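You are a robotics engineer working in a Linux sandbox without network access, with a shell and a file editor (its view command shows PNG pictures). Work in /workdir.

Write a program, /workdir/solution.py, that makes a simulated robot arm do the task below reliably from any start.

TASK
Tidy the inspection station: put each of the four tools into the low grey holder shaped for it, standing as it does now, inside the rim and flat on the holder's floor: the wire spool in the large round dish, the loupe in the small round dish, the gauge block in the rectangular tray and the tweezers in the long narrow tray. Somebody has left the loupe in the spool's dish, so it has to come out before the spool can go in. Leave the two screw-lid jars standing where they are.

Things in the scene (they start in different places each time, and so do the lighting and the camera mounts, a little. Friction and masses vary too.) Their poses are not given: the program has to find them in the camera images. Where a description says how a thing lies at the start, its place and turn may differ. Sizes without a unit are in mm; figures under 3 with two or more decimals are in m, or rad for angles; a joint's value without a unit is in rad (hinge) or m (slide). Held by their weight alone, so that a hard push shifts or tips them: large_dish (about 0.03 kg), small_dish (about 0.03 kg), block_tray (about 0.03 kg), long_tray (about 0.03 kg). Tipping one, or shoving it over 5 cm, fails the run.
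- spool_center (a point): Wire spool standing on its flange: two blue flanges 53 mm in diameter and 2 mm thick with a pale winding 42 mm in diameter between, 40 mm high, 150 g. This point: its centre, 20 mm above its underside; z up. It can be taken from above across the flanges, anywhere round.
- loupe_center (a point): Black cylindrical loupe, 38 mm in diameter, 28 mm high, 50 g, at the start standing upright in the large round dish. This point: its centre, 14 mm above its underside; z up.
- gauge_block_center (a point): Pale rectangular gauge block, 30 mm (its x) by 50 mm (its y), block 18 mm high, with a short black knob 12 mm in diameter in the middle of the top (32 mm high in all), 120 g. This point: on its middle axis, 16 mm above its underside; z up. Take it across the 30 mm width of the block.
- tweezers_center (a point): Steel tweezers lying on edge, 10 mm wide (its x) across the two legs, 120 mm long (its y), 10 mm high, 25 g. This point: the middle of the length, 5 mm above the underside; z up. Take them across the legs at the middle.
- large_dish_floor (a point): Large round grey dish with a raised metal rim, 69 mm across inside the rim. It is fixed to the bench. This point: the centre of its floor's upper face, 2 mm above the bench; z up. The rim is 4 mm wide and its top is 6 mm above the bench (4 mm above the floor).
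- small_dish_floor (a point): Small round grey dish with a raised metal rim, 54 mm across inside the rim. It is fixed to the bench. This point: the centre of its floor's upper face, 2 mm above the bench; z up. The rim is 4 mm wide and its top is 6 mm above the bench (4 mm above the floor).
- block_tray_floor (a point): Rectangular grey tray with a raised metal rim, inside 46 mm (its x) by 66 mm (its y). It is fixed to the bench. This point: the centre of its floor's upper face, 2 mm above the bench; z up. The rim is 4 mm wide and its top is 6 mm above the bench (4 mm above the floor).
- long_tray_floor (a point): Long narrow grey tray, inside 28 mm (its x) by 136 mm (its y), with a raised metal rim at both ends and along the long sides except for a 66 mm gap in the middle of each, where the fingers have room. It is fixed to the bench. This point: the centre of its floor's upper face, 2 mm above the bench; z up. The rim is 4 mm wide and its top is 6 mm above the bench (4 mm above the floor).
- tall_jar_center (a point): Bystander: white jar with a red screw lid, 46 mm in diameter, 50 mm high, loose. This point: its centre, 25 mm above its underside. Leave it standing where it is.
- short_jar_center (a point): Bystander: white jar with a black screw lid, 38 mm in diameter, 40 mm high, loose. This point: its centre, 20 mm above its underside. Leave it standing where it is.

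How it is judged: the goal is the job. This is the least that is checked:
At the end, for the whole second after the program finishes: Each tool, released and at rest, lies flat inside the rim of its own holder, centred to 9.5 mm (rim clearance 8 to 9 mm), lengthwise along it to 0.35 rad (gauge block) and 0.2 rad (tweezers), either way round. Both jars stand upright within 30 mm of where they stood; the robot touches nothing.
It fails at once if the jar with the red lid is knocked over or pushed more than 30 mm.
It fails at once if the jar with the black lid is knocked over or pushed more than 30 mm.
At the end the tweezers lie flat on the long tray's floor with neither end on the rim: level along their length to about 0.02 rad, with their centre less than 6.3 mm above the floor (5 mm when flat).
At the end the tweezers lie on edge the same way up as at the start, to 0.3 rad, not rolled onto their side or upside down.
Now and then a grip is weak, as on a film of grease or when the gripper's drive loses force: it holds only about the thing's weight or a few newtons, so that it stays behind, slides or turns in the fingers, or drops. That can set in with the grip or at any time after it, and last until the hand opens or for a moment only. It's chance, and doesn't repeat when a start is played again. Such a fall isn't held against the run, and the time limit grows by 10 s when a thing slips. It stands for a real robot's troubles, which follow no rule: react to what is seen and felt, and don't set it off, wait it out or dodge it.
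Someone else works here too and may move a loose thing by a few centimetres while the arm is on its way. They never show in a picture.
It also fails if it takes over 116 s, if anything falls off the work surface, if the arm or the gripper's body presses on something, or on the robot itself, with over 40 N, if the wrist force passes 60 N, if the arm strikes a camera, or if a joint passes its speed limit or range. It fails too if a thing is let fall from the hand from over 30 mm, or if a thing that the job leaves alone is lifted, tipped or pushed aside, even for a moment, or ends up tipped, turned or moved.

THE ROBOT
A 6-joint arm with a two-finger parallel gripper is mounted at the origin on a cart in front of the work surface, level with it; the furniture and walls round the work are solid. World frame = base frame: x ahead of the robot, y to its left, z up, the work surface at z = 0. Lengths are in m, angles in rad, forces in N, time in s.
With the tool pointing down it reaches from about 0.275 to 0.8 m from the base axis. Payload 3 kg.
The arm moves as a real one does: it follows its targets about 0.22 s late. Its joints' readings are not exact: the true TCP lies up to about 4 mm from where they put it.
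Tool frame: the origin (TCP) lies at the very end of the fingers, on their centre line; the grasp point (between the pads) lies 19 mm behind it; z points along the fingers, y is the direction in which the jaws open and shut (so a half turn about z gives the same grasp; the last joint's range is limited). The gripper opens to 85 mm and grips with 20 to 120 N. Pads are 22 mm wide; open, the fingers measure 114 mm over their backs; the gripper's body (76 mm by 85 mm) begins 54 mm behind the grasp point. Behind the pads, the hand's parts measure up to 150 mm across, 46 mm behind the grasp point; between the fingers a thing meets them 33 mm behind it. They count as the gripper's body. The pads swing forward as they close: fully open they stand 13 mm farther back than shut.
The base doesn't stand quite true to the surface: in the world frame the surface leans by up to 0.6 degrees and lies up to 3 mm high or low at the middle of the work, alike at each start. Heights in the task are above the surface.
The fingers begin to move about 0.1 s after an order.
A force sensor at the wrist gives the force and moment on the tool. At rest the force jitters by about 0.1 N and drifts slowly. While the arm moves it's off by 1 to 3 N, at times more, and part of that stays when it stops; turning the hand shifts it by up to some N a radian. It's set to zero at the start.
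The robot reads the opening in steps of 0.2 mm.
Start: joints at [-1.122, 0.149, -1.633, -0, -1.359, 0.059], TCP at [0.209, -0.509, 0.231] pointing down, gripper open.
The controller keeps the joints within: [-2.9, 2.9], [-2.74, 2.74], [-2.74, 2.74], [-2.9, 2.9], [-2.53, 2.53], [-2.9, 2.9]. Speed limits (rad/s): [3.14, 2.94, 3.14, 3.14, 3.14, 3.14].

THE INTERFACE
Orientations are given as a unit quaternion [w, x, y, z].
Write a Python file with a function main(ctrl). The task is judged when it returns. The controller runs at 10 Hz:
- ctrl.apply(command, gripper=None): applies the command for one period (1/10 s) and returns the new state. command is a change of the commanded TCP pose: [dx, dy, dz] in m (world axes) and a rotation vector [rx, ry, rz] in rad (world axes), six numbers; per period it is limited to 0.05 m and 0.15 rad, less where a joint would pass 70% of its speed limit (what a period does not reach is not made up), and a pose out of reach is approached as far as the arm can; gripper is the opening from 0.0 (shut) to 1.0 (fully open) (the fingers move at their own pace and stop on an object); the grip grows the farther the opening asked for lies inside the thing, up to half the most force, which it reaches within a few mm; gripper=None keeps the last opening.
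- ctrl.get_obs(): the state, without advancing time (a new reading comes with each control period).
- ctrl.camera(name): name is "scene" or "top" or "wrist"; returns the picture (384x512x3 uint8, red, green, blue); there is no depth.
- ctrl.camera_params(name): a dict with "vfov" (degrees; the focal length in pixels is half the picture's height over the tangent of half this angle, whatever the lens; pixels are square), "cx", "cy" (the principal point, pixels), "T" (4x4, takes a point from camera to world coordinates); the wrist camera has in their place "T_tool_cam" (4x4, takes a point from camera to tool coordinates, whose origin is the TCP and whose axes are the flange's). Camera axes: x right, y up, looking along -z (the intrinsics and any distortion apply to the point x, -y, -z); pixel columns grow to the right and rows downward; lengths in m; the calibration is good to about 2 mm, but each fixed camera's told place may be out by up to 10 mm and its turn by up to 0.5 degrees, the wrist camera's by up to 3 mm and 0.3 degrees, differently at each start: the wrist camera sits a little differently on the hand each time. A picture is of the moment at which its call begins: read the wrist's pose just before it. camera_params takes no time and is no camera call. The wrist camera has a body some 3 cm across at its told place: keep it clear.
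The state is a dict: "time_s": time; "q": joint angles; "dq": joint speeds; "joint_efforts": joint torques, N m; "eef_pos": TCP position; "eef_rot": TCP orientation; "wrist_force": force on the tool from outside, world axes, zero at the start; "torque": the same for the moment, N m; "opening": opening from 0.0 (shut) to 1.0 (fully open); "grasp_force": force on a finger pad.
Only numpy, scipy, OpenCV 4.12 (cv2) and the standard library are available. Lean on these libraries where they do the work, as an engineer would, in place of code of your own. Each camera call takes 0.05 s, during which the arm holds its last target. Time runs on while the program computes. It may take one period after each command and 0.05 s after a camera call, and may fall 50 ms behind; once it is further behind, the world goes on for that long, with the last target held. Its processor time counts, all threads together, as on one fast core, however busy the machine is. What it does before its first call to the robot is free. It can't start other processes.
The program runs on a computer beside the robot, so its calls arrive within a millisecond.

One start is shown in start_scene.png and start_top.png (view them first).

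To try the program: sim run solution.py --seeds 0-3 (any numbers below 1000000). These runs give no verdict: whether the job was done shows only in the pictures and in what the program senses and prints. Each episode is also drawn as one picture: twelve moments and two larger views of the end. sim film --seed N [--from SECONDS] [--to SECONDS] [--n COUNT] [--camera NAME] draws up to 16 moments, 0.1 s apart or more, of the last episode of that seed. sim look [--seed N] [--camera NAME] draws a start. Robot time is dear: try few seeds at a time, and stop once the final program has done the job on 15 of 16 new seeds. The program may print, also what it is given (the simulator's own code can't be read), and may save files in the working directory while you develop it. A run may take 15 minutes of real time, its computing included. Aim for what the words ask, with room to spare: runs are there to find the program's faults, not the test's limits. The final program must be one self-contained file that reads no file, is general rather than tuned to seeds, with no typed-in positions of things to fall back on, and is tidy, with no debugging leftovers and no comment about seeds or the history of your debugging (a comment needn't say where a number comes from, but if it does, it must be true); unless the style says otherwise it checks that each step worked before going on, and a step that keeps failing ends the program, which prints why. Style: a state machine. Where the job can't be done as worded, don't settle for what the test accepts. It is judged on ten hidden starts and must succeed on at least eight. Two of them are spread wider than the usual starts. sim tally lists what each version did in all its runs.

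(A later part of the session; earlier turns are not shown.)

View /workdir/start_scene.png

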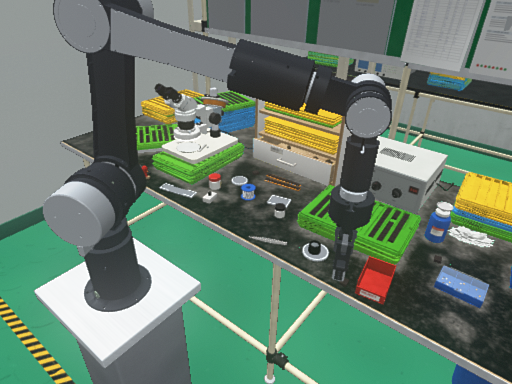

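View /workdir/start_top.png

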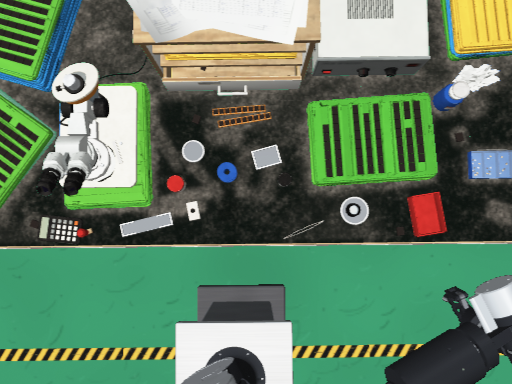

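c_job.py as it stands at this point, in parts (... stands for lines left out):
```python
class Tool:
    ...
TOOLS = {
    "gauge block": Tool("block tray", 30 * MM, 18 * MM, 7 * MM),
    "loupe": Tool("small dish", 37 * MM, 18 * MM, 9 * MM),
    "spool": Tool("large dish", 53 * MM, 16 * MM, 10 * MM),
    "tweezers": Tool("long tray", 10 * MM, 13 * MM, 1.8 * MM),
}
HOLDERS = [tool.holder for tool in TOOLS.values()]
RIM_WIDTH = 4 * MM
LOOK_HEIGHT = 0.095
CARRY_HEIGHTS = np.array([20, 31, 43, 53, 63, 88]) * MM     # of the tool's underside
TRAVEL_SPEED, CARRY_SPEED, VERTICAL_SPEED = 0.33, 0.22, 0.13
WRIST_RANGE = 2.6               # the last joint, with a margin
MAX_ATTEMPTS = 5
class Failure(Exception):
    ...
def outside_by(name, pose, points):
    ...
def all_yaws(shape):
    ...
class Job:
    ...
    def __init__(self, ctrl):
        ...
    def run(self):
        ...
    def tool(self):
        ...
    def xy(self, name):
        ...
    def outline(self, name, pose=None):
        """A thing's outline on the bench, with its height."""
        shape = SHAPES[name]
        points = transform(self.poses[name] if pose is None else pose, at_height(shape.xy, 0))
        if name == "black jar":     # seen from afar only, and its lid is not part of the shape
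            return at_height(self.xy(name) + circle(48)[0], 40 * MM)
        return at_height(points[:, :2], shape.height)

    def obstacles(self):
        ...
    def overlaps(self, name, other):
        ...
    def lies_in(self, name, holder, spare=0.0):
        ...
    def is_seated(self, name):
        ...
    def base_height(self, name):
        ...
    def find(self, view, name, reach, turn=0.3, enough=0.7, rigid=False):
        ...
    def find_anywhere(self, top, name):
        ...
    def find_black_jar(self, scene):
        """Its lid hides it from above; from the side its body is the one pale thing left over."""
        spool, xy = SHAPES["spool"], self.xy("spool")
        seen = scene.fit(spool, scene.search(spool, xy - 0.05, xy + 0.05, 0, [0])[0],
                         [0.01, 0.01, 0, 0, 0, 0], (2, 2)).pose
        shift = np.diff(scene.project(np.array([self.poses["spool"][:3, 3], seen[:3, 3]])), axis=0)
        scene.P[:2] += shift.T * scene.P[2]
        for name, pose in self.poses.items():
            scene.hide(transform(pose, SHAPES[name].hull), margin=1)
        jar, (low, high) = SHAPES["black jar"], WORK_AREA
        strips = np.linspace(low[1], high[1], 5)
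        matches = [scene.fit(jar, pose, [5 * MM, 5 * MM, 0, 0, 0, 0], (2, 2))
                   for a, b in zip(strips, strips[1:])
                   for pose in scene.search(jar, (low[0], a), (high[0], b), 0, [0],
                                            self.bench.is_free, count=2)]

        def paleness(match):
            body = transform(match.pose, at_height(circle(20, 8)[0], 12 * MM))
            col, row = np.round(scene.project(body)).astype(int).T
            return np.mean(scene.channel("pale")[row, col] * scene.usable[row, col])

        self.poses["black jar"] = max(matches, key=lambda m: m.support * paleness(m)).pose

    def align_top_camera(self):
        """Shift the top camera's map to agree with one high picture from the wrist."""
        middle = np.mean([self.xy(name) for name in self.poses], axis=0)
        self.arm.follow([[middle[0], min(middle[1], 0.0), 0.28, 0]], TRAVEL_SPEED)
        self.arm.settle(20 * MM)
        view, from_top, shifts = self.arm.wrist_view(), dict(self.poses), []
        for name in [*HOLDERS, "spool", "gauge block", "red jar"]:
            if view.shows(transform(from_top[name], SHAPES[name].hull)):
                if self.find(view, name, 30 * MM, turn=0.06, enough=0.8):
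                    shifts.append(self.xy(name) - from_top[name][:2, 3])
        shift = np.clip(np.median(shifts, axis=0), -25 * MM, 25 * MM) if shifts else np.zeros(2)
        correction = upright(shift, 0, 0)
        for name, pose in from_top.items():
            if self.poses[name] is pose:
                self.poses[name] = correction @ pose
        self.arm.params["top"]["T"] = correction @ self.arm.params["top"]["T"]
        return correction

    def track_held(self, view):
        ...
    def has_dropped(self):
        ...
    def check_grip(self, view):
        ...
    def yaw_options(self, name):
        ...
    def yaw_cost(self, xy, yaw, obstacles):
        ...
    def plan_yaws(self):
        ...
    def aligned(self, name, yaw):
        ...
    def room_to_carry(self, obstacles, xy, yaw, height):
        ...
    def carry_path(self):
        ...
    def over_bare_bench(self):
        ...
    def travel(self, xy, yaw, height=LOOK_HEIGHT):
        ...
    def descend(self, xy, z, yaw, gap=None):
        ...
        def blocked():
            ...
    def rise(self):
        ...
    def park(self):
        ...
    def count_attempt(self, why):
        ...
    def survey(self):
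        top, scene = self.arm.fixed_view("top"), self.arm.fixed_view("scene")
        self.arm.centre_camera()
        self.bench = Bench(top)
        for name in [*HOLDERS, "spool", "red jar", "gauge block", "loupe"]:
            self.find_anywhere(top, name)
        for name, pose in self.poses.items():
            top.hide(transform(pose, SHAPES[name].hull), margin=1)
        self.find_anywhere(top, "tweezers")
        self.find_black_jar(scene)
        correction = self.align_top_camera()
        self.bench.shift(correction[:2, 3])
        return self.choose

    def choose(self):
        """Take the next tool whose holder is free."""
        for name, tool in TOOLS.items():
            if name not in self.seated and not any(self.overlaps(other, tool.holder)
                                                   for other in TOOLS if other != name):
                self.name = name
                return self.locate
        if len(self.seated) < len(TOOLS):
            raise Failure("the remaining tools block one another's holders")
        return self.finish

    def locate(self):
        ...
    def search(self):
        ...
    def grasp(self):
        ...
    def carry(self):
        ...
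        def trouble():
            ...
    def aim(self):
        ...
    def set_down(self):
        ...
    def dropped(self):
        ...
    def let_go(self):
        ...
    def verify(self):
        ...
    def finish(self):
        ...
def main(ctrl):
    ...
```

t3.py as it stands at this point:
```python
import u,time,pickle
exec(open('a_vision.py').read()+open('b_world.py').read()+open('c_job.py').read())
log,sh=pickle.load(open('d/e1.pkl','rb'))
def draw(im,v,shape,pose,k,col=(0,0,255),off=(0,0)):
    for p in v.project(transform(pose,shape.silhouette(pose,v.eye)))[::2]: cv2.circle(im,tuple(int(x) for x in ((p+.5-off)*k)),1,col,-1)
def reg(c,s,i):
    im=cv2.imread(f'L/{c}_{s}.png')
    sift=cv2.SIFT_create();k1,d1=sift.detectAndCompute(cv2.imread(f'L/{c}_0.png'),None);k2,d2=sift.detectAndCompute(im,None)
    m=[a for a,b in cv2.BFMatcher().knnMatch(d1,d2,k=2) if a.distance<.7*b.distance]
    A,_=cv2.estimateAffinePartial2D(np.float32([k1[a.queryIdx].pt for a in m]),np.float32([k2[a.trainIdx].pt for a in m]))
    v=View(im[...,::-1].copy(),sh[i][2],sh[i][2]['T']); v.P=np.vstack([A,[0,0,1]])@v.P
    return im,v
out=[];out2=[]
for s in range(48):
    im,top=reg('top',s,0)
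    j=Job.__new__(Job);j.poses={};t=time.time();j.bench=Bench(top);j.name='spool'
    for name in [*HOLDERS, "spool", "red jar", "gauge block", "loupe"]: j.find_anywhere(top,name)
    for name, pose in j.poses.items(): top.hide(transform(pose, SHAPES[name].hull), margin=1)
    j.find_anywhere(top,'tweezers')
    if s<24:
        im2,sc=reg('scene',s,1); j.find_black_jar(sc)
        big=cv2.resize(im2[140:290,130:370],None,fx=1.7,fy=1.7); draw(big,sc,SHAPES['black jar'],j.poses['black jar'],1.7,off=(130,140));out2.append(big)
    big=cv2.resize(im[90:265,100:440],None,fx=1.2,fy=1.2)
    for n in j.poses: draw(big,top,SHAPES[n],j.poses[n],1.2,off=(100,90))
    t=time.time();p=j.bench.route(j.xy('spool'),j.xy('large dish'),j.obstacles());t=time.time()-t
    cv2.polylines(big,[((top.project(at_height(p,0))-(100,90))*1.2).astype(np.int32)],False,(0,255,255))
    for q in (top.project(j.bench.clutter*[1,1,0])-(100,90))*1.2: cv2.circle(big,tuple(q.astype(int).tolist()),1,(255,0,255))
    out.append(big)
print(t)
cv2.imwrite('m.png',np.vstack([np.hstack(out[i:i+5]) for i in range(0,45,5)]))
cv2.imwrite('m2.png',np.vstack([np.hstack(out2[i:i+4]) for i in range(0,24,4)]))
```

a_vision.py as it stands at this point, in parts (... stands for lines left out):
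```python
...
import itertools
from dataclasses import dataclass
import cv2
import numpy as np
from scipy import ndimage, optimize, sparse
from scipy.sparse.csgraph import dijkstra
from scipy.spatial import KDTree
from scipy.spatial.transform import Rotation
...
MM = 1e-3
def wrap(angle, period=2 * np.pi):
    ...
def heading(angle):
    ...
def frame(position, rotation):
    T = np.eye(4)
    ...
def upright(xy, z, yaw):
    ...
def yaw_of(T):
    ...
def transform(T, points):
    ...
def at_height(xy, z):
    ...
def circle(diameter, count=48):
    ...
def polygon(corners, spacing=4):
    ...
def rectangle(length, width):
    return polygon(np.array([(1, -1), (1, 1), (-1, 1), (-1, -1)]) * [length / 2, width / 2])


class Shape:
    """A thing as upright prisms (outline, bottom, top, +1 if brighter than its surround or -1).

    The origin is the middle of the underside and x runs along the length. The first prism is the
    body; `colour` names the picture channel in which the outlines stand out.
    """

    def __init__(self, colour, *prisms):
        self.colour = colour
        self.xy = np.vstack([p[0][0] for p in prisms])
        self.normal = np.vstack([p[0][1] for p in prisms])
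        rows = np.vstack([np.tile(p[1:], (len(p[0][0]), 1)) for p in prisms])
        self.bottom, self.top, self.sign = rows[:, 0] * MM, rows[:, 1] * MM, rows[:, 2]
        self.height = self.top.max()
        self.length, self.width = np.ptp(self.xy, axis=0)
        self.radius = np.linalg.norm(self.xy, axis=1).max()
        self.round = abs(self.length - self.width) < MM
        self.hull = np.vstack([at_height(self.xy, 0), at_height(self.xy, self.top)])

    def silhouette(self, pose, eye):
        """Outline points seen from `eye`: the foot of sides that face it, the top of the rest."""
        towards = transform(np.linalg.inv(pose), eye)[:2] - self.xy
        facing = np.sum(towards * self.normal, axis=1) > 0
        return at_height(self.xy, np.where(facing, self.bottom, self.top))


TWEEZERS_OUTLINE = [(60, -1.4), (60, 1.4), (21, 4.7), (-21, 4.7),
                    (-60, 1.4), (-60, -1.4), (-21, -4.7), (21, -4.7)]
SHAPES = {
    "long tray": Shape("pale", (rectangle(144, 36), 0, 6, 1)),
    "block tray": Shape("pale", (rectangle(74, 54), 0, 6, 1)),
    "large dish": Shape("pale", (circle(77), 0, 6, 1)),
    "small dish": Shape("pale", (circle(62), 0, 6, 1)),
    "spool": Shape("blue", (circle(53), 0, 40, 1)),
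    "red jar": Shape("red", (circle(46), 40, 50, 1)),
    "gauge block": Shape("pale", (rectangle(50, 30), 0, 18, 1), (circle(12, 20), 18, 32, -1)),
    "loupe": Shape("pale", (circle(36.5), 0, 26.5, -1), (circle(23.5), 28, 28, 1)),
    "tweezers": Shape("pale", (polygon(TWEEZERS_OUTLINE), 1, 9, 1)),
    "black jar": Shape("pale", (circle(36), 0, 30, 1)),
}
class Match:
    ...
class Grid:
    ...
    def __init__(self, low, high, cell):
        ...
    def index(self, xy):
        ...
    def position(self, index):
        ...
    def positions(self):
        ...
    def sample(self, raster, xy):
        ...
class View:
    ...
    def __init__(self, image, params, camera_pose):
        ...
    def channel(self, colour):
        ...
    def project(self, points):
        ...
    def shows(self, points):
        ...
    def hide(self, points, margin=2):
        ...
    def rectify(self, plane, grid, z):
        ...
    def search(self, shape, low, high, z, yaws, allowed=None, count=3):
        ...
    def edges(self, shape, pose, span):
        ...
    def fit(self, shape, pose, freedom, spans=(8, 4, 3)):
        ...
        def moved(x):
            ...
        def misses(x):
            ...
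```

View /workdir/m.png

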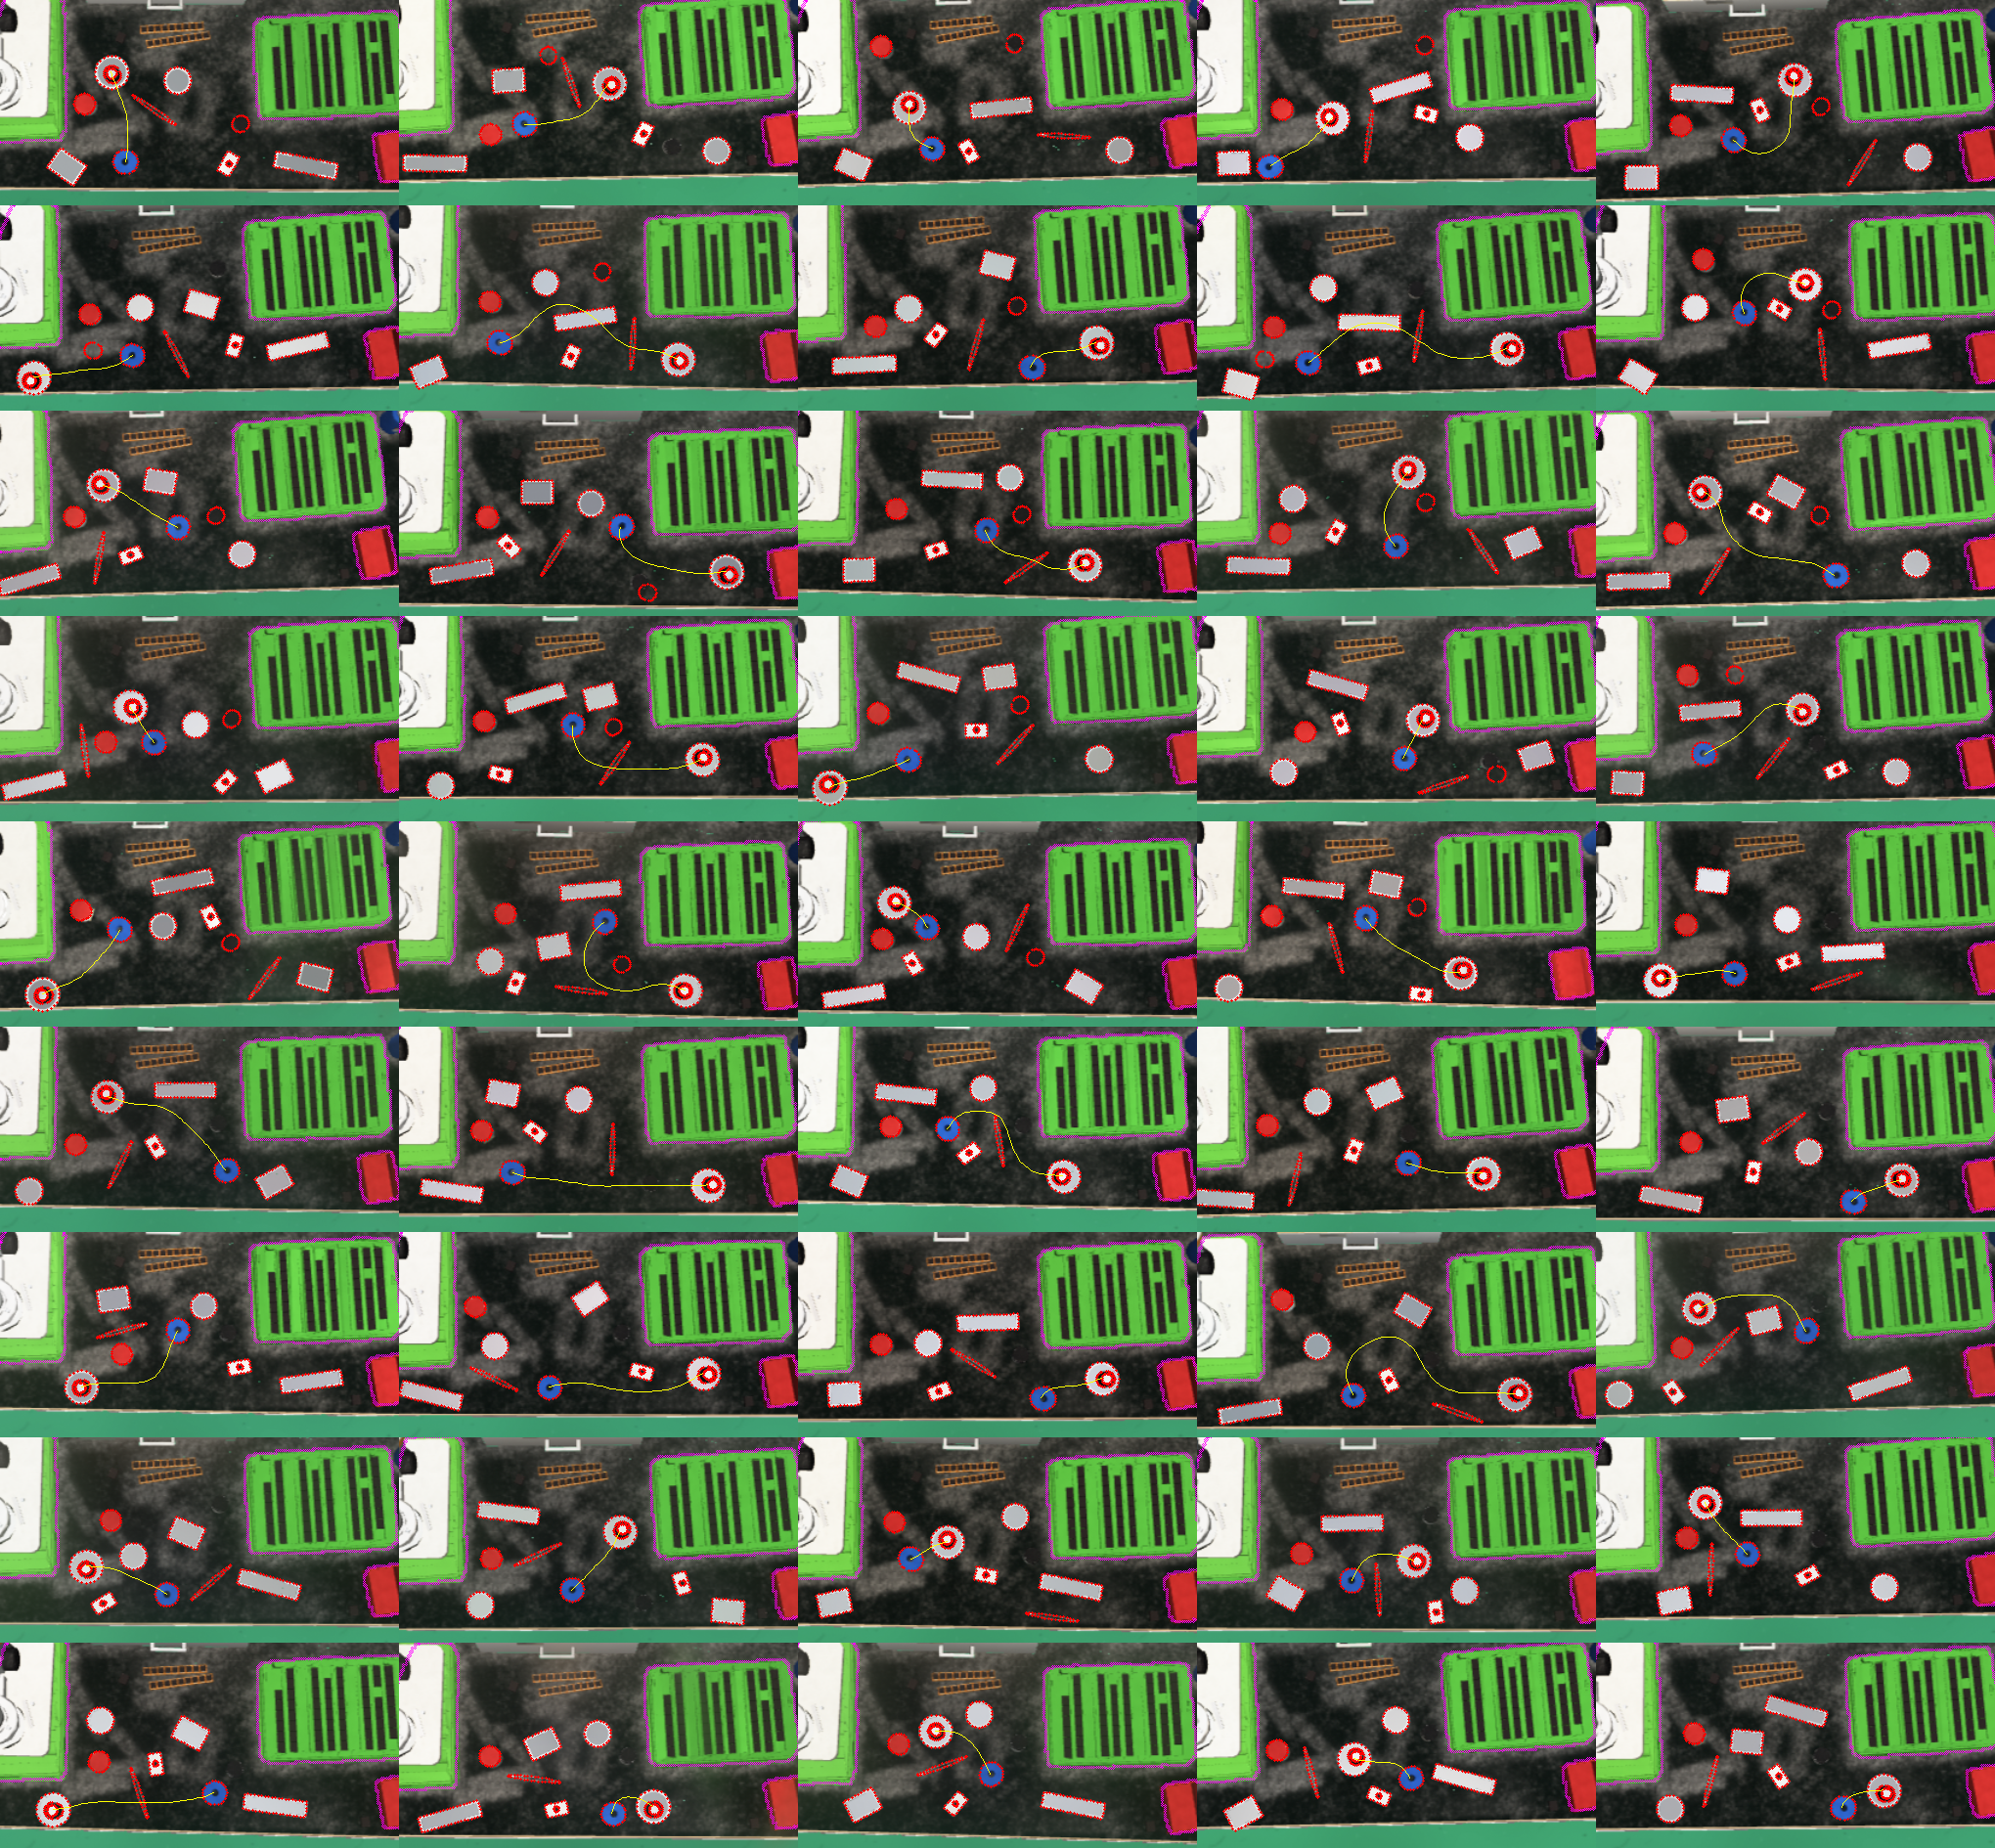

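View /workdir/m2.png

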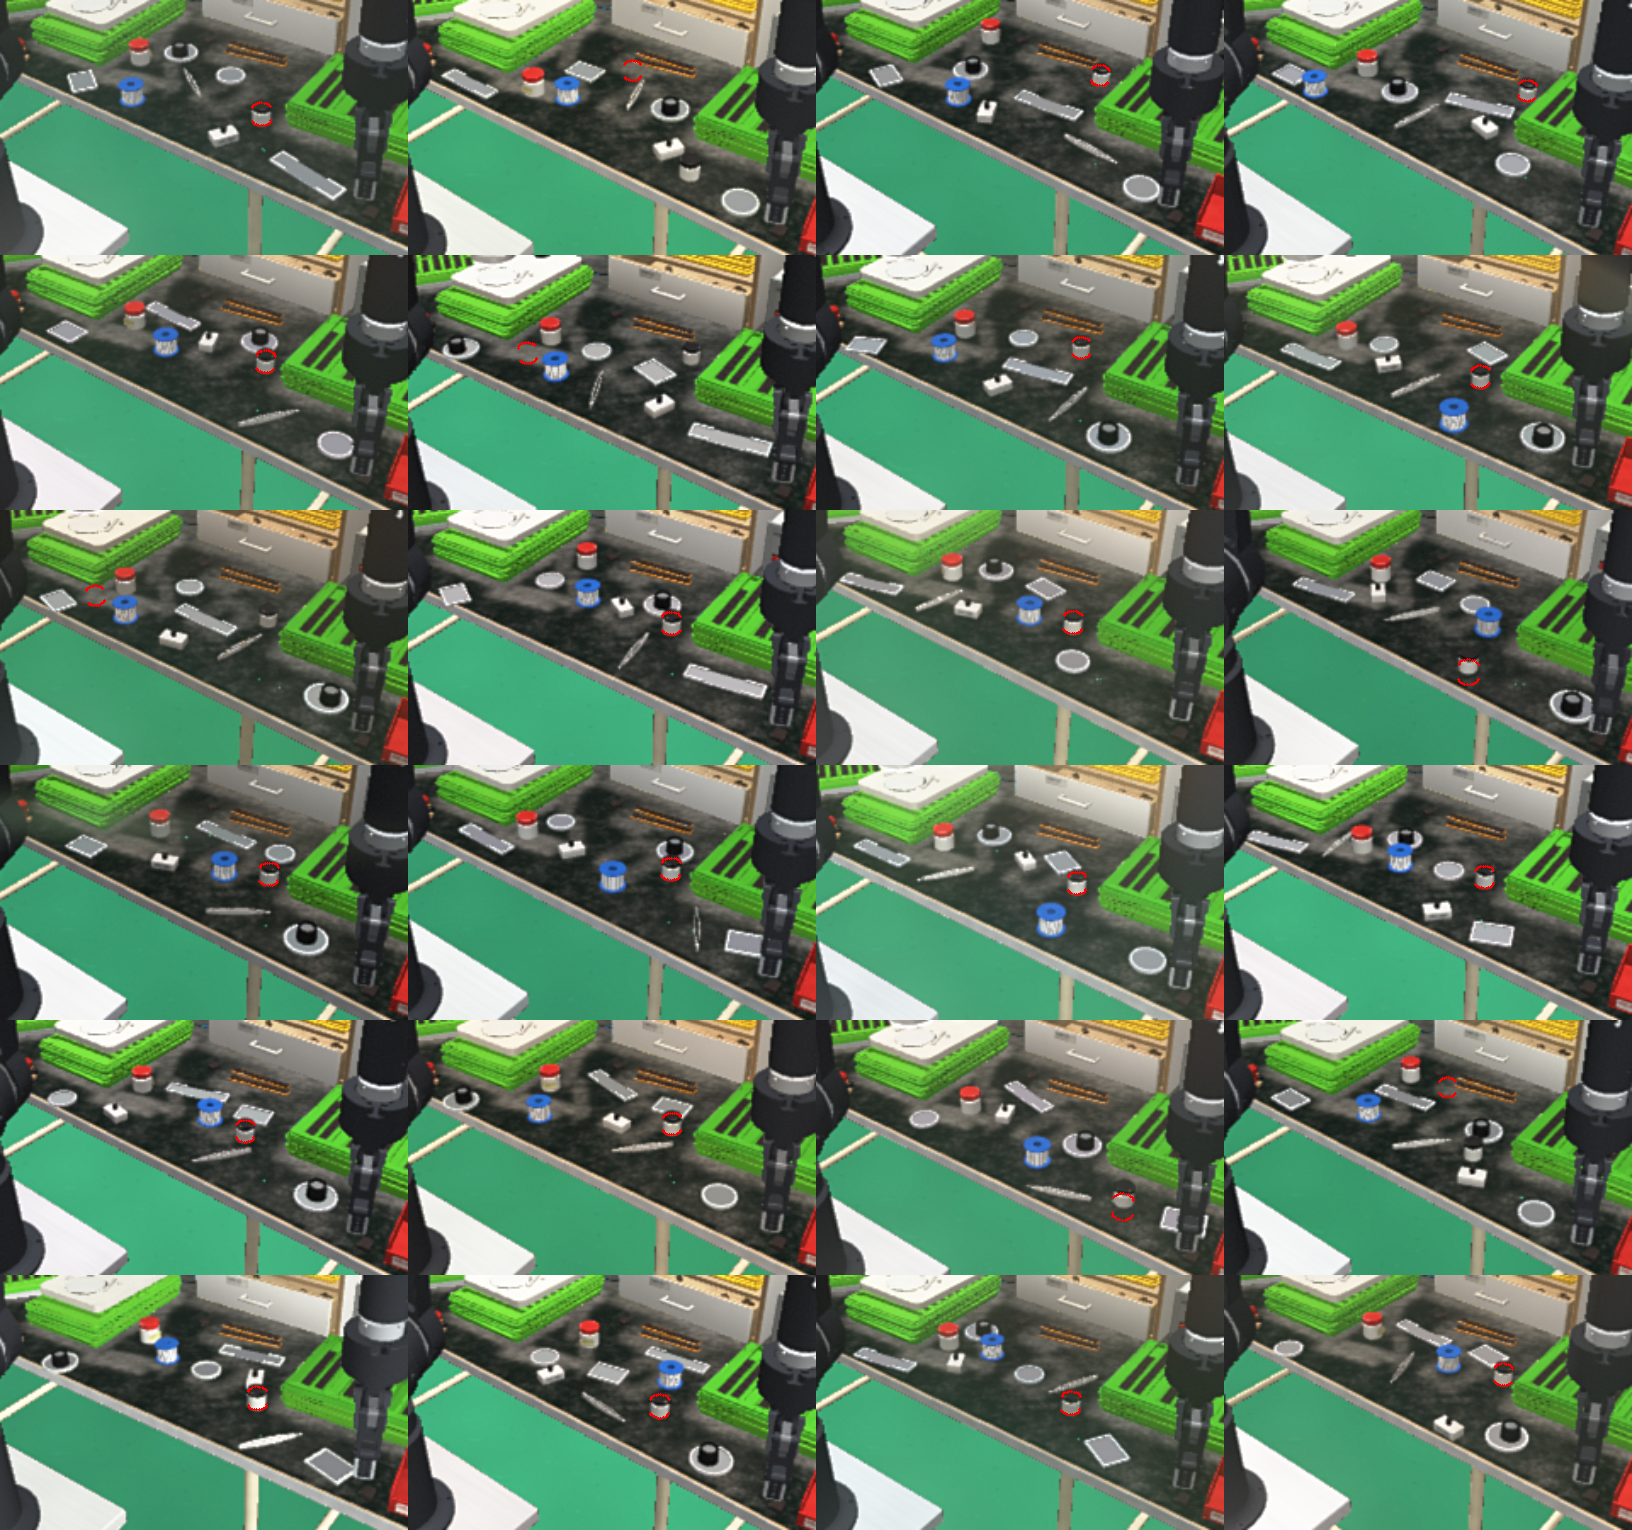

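```bash
cd /workdir; python3 - <<'E'
s=open('c_job.py').read()
a=s.index('        for name, pose in self.poses.items():\n            scene.hide'); b=s.index('    def align_top_camera')
s=s[:a]+'''        for name, pose in self.poses.items():
            scene.hide(transform(pose, SHAPES[name].hull), margin=0)
        pale = scene.channel("pale")
        pale = cv2.GaussianBlur(np.where(scene.usable, pale, np.float32(50)), (0, 0), 1.2)
        places = Grid(*WORK_AREA, 3 * MM).positions().reshape(-1, 2)
        places = places[self.bench.is_free(places)]
        ahead = scene.eye[:2] - places
        ahead *= MM / np.linalg.norm(ahead, axis=1, keepdims=True)

        def at(forward, sideways, up):
            xy = places + forward * ahead + sideways * ahead[:, ::-1] * [1, -1]
            return ndimage.map_coordinates(pale, scene.project(at_height(xy, up * MM)).T[::-1],
                                           order=1)

        body = np.mean([at(16, side, up) for side in (-9, 9) for up in (8, 20)], axis=0)
        around = np.mean([at(0, -29, 14), at(0, 29, 14), at(36, 0, 0), at(0, 0, 40), at(0, 0, 40)],
                         axis=0)
        self.poses["black jar"] = upright(places[np.argmax(body - around)], 0, 0)

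'''+s[b:]
s=s.replace('''        if name == "black jar":     # seen from afar only, and its lid is not part of the shape
            return at_height(self.xy(name) + circle(48)[0], 40 * MM)
''','')
open('c_job.py','w').write(s)
s=open('a_vision.py').read()
s=s.replace('Shape("pale", (circle(36), 0, 30, 1)),','Shape("pale", (circle(38 + 10), 0, 40, 1)),    # widened: it is only seen from afar')
open('a_vision.py','w').write(s)
E
sed -i 's/range(48)/range(24)/; /^cv2.imwrite(.m.png/d' t3.py; python3 t3.py
cat > dev.py <<'E'


# ================= development wrapper
import pickle, time, os, traceback
LOG=[]
def _wrap():
    f0=Job.find
    def find(self,view,name,*a,**k):
        before=self.poses[name]; t=time.process_time(); r=f0(self,view,name,*a,**k); t=time.process_time()-t
        m=view.fit(SHAPES[name],self.poses[name],[0]*6,(3,))
        LOG.append(('find',self.arm.obs['time_s'],name,r,view.image,view.usable.copy(),view.P,view.eye,self.poses[name],m.support))
        if VERB or not r: print(f"   find {name} {r} sup {m.support:.2f} vis {m.visible:.2f} d={(self.poses[name]-before)[:3,3]*1e3} dyaw={wrap(yaw_of(self.poses[name])-yaw_of(before)):.3f} cpu {t:.2f}")
        return r
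    Job.find=find
    t0=Job.track_held
    def track(self,view):
        m=t0(self,view); hull=SHAPES[self.name].hull
        mv=np.linalg.norm(transform(self.held_now, hull) - transform(self.held, hull), axis=1).max()
        LOG.append(('track',self.arm.obs['time_s'],self.name,True,view.image,view.usable.copy(),view.P,view.eye,m.pose,m.support))
        TR.append(f"{m.support:.2f}/{mv*1e3:.1f}/{self.arm.gap*1e3:.1f}/{self.arm.obs['grasp_force']:.0f}")
        TS.append((m.support,mv))
        return m
    Job.track_held=track
    h0=Arm.touch
    def touch(self,*a,**k):
        z0=self.position[2]; r=h0(self,*a,**k)
        if VERB: print(f"   touch from {z0*1e3:.1f} at {r and round(r*1e3,1)} F {self.force[2]:.0f}")
        return r
    Arm.touch=touch
    def run(self):
        state=self.survey; line=''
        while state:
            n=state.__name__; t=self.arm.obs['time_s']; TR.clear(); TS.clear()
            state=state()
            if VERB: print(f"{t:5.1f} {n} {self.name} {self.arm.obs['time_s']-t:.1f}s pos {self.arm.position*1e3} yaw {self.arm.target[3]:.2f} gap {self.arm.gap*1e3:.1f}")
            if n=='grasp' and state==self.carry and VERB: print('   held',self.held[:3,3]*1e3, 'tips',(self.arm.position[2]+tip_setback(self.arm.gap)-self.surface.z(self.arm.position[:2]))*1e3)
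            if TR and (VERB or self.slipped or self.has_dropped()): print('   track',' '.join(TR))
            elif TR and n=='carry': line+=f" [min sup {min(s for s,_ in TS):.2f} max mv {max(m for _,m in TS)*1e3:.1f}]"
            if n=='verify' and self.name in self.seated:
                h=self.tool.holder; print(f"{self.arm.obs['time_s']:.1f} seated {self.name} off {(self.xy(self.name)-self.xy(h))*1e3} yaw {0 if SHAPES[h].round else wrap(yaw_of(self.poses[h])-yaw_of(self.poses[self.name]),np.pi):.3f}",line); line=''
    Job.run=run
TR=[];TS=[]
_main=main
def main(ctrl):
    np.set_printoptions(precision=1,suppress=True); _wrap()
    tag=int(ctrl.camera_params('top')['cx']*1000)
    print('log',tag)
    try: _main(ctrl)
    finally: pickle.dump(LOG,open(f'd/log_{tag}.pkl','wb'))
E
cat > mk.sh <<'E'
cat a_vision.py b_world.py c_job.py > solution.py
(cat solution.py dev.py; echo "VERB=${1:-0}"; cat ${2:-/dev/null}) > run.py
E
cat > show.py <<'E'
import sys,pickle
from solution import *
L=pickle.load(open(f'd/log_{sys.argv[1]}.pkl','rb'))
kind=sys.argv[2]; t0,t1=(float(sys.argv[3]),float(sys.argv[4])) if len(sys.argv)>3 else (0,999)
L=[l for l in L if (kind=='all' or l[0]==kind) and t0<=l[1]<=t1]
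if len(L)>25: L=[L[int(i)] for i in np.linspace(0,len(L)-1,25)]
out=[]
for k,t,n,r,im,us,P,eye,pose,sup in L:
    im=im[...,::-1].copy(); cv2.drawContours(im,cv2.findContours(1-us,0,2)[0],-1,(255,0,255))
    S=SHAPES[n];h=transform(pose,S.silhouette(pose,eye))@P[:,:3].T+P[:,3]
    for p in h[:,:2]/h[:,2:]: cv2.circle(im,(int(round(p[0])),int(round(p[1]))),1,(0,0,255),-1)
    im=im[:,56:456].copy(); cv2.putText(im,f'{t:.1f} {n} {r} {sup:.2f}',(5,15),0,.55,(0,255,255),2); out.append(im)
while len(out)%5: out.append(out[0]*0)
cv2.imwrite('m.png',np.vstack([np.hstack(out[i:i+5]) for i in range(0,len(out),5)]))
E
sh mk.sh 1; sim run run.py --seeds 0
```

View /workdir/m2.png

```text
0.0076978206634521484
seed 0: ran (60.39 s, 1.44 s of it while the program computed)
  peaks (forces smoothed over 0.04 s; joint_speed as a share of its limit): {'wrist_N': 32.74, 'joint_speed': 0.28}
  printed:
    log 250928
       find block tray True sup 0.98 vis 0.72 d=[-17.9   8.7 -12.6] dyaw=0.020 cpu 0.01
       find small dish True sup 1.00 vis 1.00 d=[-9.8  4.1  3.7] dyaw=0.000 cpu 0.01
       find spool True sup 1.00 vis 1.00 d=[-11.    1.3  -2. ] dyaw=0.000 cpu 0.01
       find gauge block True sup 1.00 vis 0.58 d=[-7.7  2.4 -0.5] dyaw=0.028 cpu 0.01
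       find red jar True sup 1.00 vis 1.00 d=[-12.5   4.   -5.9] dyaw=0.000 cpu 0.01
      0.0 survey None 4.2s pos [521.2  -1.1 280.6] yaw 0.00 gap 85.0
      4.2 choose gauge block 0.0s pos [521.2  -1.1 280.6] yaw 0.00 gap 85.0
       find gauge block True sup 1.00 vis 1.00 d=[ 0.4  0.7 -3.6] dyaw=-0.014 cpu 0.02
      4.2 locate gauge block 1.5s pos [ 419.4 -148.1   96.3] yaw -0.50 gap 85.0
       find gauge block True sup 0.70 vis 1.00 d=[ 0.7 -0.5  4.1] dyaw=0.002 cpu 0.02
       touch from 10.3 at -5.1 F 13
      5.7 grasp gauge block 6.5s pos [ 418.4 -148.     5.4] yaw -0.52 gap 28.2
       held [ 0.  -0.   7.7] tips 8.075200093612963
     12.2 carry gauge block 3.4s pos [408.3 213.6  26.5] yaw 0.99 gap 28.2
       track 0.78/3.2/28.2/59 0.78/3.2/28.2/59 0.78/3.2/28.2/59 0.78/3.2/28.2/59 0.78/3.2/28.2/59 0.78/3.2/28.2/59 0.76/3.3/28.2/59 0.78/3.2/28.2/59 0.78/3.3/28.2/59 0.78/3.3/28.2/59 0.68/3.6/28.2/59 0.76/3.5/28.2/59 0.65/3.6/28.2/59
       find block tray True sup 1.00 vis 0.42 d=[  7.2 -11.9  10.5] dyaw=-0.011 cpu 0.01
     15.6 aim gauge block 0.4s pos [400.6 228.8  26.5] yaw 0.99 gap 28.2
       track 0.68/11.5/28.2/59
       touch from 26.2 at 8.8 F 11
    21.1 s: gauge block: slipped in the fingers
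     16.0 set_down gauge block 5.1s pos [411.5 222.1   8.8] yaw 0.98 gap 28.2
     21.1 let_go gauge block 1.0s pos [410.2 221.4  43.4] yaw 0.98 gap 48.0
       find gauge block True sup 0.80 vis 1.00 d=[ 1.7  2.7 -4.8] dyaw=-0.001 cpu 0.02
       find block tray True sup 1.00 vis 1.00 d=[-0.2  0.1 -0.4] dyaw=0.004 cpu 0.01
     22.1 verify gauge block 0.8s pos [411.3 222.1  92.7] yaw 0.98 gap 85.0
    22.9 seated gauge block off [1.8 2.7] yaw 0.005 
     22.9 choose loupe 0.0s pos [411.3 222.1  92.7] yaw 0.98 gap 85.0
       find loupe True sup 0.99 vis 1.00 d=[ 2.1 -1.9 -0.2] dyaw=0.000 cpu 0.01
     22.9 locate loupe 1.6s pos [620.9 120.7  95. ] yaw 0.94 gap 85.0
       find loupe True sup 0.82 vis 1.00 d=[0.5 0.2 0.3] dyaw=0.000 cpu 0.01
       touch from 8.3 at None F -0
     24.4 grasp loupe 3.3s pos [624.7 119.    4.1] yaw 0.94 gap 34.2
       held [0.2 0.1 4.1] tips 6.955442815384036
     27.7 carry loupe 1.6s pos [609.7 -12.6  23. ] yaw 1.00 gap 34.2
       track 0.72/1.6/34.2/60 0.68/5.5/34.2/60 0.68/5.7/34.2/60 0.68/5.9/34.2/60 0.67/6.0/34.2/60 0.71/1.2/34.2/60
       find small dish True sup 1.00 vis 0.48 d=[ 1.8 -2.9 -5.8] dyaw=0.000 cpu 0.00
     29.4 aim loupe 0.4s pos [609.7 -29.9  23.1] yaw 1.00 gap 34.2
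       track 0.64/4.5/34.2/60
       touch from 14.5 at 3.8 F 6
     29.8 set_down loupe 4.0s pos [614.  -31.5   3.8] yaw 1.00 gap 34.2
     33.7 let_go loupe 1.1s pos [611.8 -31.5  45.1] yaw 1.00 gap 55.0
       find loupe True sup 0.97 vis 1.00 d=[ 1.7  1.3 -0.8] dyaw=0.000 cpu 0.00
       find small dish True sup 1.00 vis 1.00 d=[-0.2  0.3  2.6] dyaw=0.000 cpu 0.00
     34.8 verify loupe 0.8s pos [612.6 -31.5  92.5] yaw 1.00 gap 85.0
    35.6 seated loupe off [1.9 1. ] yaw 0.000 
     35.6 choose spool 0.0s pos [612.6 -31.5  92.5] yaw 1.00 gap 85.0
       find spool True sup 1.00 vis 1.00 d=[ 3.  -3.7  0.1] dyaw=0.000 cpu 0.01
     35.6 locate spool 1.5s pos [419.7  84.8  93.4] yaw 1.55 gap 85.0
       find spool True sup 1.00 vis 1.00 d=[ 0.1 -0.  -0.3] dyaw=0.000 cpu 0.00
    39.7 s: spool: the fingers closed to 49 mm
     37.2 grasp spool 2.5s pos [422.7  81.3   1.2] yaw 1.55 gap 48.7
     39.7 let_go spool 1.1s pos [421.8  81.   44. ] yaw 1.55 gap 69.0
       find spool True sup 1.00 vis 1.00 d=[-0.1  0.   0.4] dyaw=0.000 cpu 0.01
     40.8 verify spool 0.8s pos [422.1  81.5  92.5] yaw 1.55 gap 85.0
       find spool True sup 1.00 vis 1.00 d=[ 0.  0. -0.] dyaw=0.000 cpu 0.01
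     41.6 locate spool 0.4s pos [422.2  81.5  93.2] yaw 1.54 gap 85.0
       find spool True sup 1.00 vis 1.00 d=[ 0.2 -0.  -0.4] dyaw=0.000 cpu 0.01
    44.5 s: spool: the fingers closed to 49 mm
     42.0 grasp spool 2.5s pos [422.7  81.6   1.2] yaw 1.54 gap 48.7
     44.5 let_go spool 1.1s pos [421.7  81.4  43.9] yaw 1.54 gap 69.0
       find spool True sup 1.00 vis 1.00 d=[-0.1  0.   0.3] dyaw=0.000 cpu 0.01
     45.6 verify spool 0.8s pos [422.4  81.2  92.5] yaw 1.54 gap 85.0
       find spool True sup 1.00 vis 1.00 d=[-0.  0.  0.] dyaw=0.000 cpu 0.01
     46.4 locate spool 0.5s pos [422.4  81.2  93.3] yaw 1.54 gap 85.0
       find spool True sup 1.00 vis 1.00 d=[ 0.2 -0.  -0.4] dyaw=0.000 cpu 0.01
    49.4 s: spool: the fingers closed to 49 mm
     46.9 grasp spool 2.5s pos [422.7  81.7   1.2] yaw 1.54 gap 48.7
     49.4 let_go spool 1.1s pos [421.7  81.4  43.9] yaw 1.54 gap 69.0
       find spool True sup 1.00 vis 1.00 d=[-0.1  0.   0.4] dyaw=0.000 cpu 0.00
     50.5 verify spool 0.8s pos [422.2  81.6  92.5] yaw 1.54 gap 85.0
       find spool True sup 1.00 vis 1.00 d=[-0.   0.   0.1] dyaw=0.000 cpu 0.01
     51.3 locate spool 0.5s pos [422.3  81.6  93.2] yaw 1.54 gap 85.0
       find spool True sup 1.00 vis 1.00 d=[ 0.2 -0.1 -0.4] dyaw=0.000 cpu 0.01
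    54.2 s: spool: the fingers closed to 49 mm
     51.7 grasp spool 2.5s pos [422.8  81.3   1.2] yaw 1.54 gap 48.7
     54.2 let_go spool 1.1s pos [421.9  81.1  44. ] yaw 1.54 gap 69.0
       find spool True sup 1.00 vis 1.00 d=[-0.   0.   0.4] dyaw=0.000 cpu 0.01
     55.3 verify spool 0.8s pos [422.4  81.2  92.5] yaw 1.54 gap 85.0
       find spool True sup 1.00 vis 1.00 d=[-0.  0.  0.] dyaw=0.000 cpu 0.01
     56.1 locate spool 0.5s pos [422.3  81.6  93.2] yaw 1.54 gap 85.0
       find spool True sup 1.00 vis 1.00 d=[ 0.2 -0.  -0.4] dyaw=0.000 cpu 0.01
    59.1 s: spool: the fingers closed to 49 mm
    Stopped: the spool went wrong 5 times, lastly: the fingers closed to 49 mm.
seed 0 drawn, picture: /workdir/pics/film_5_0.png
1 run
```

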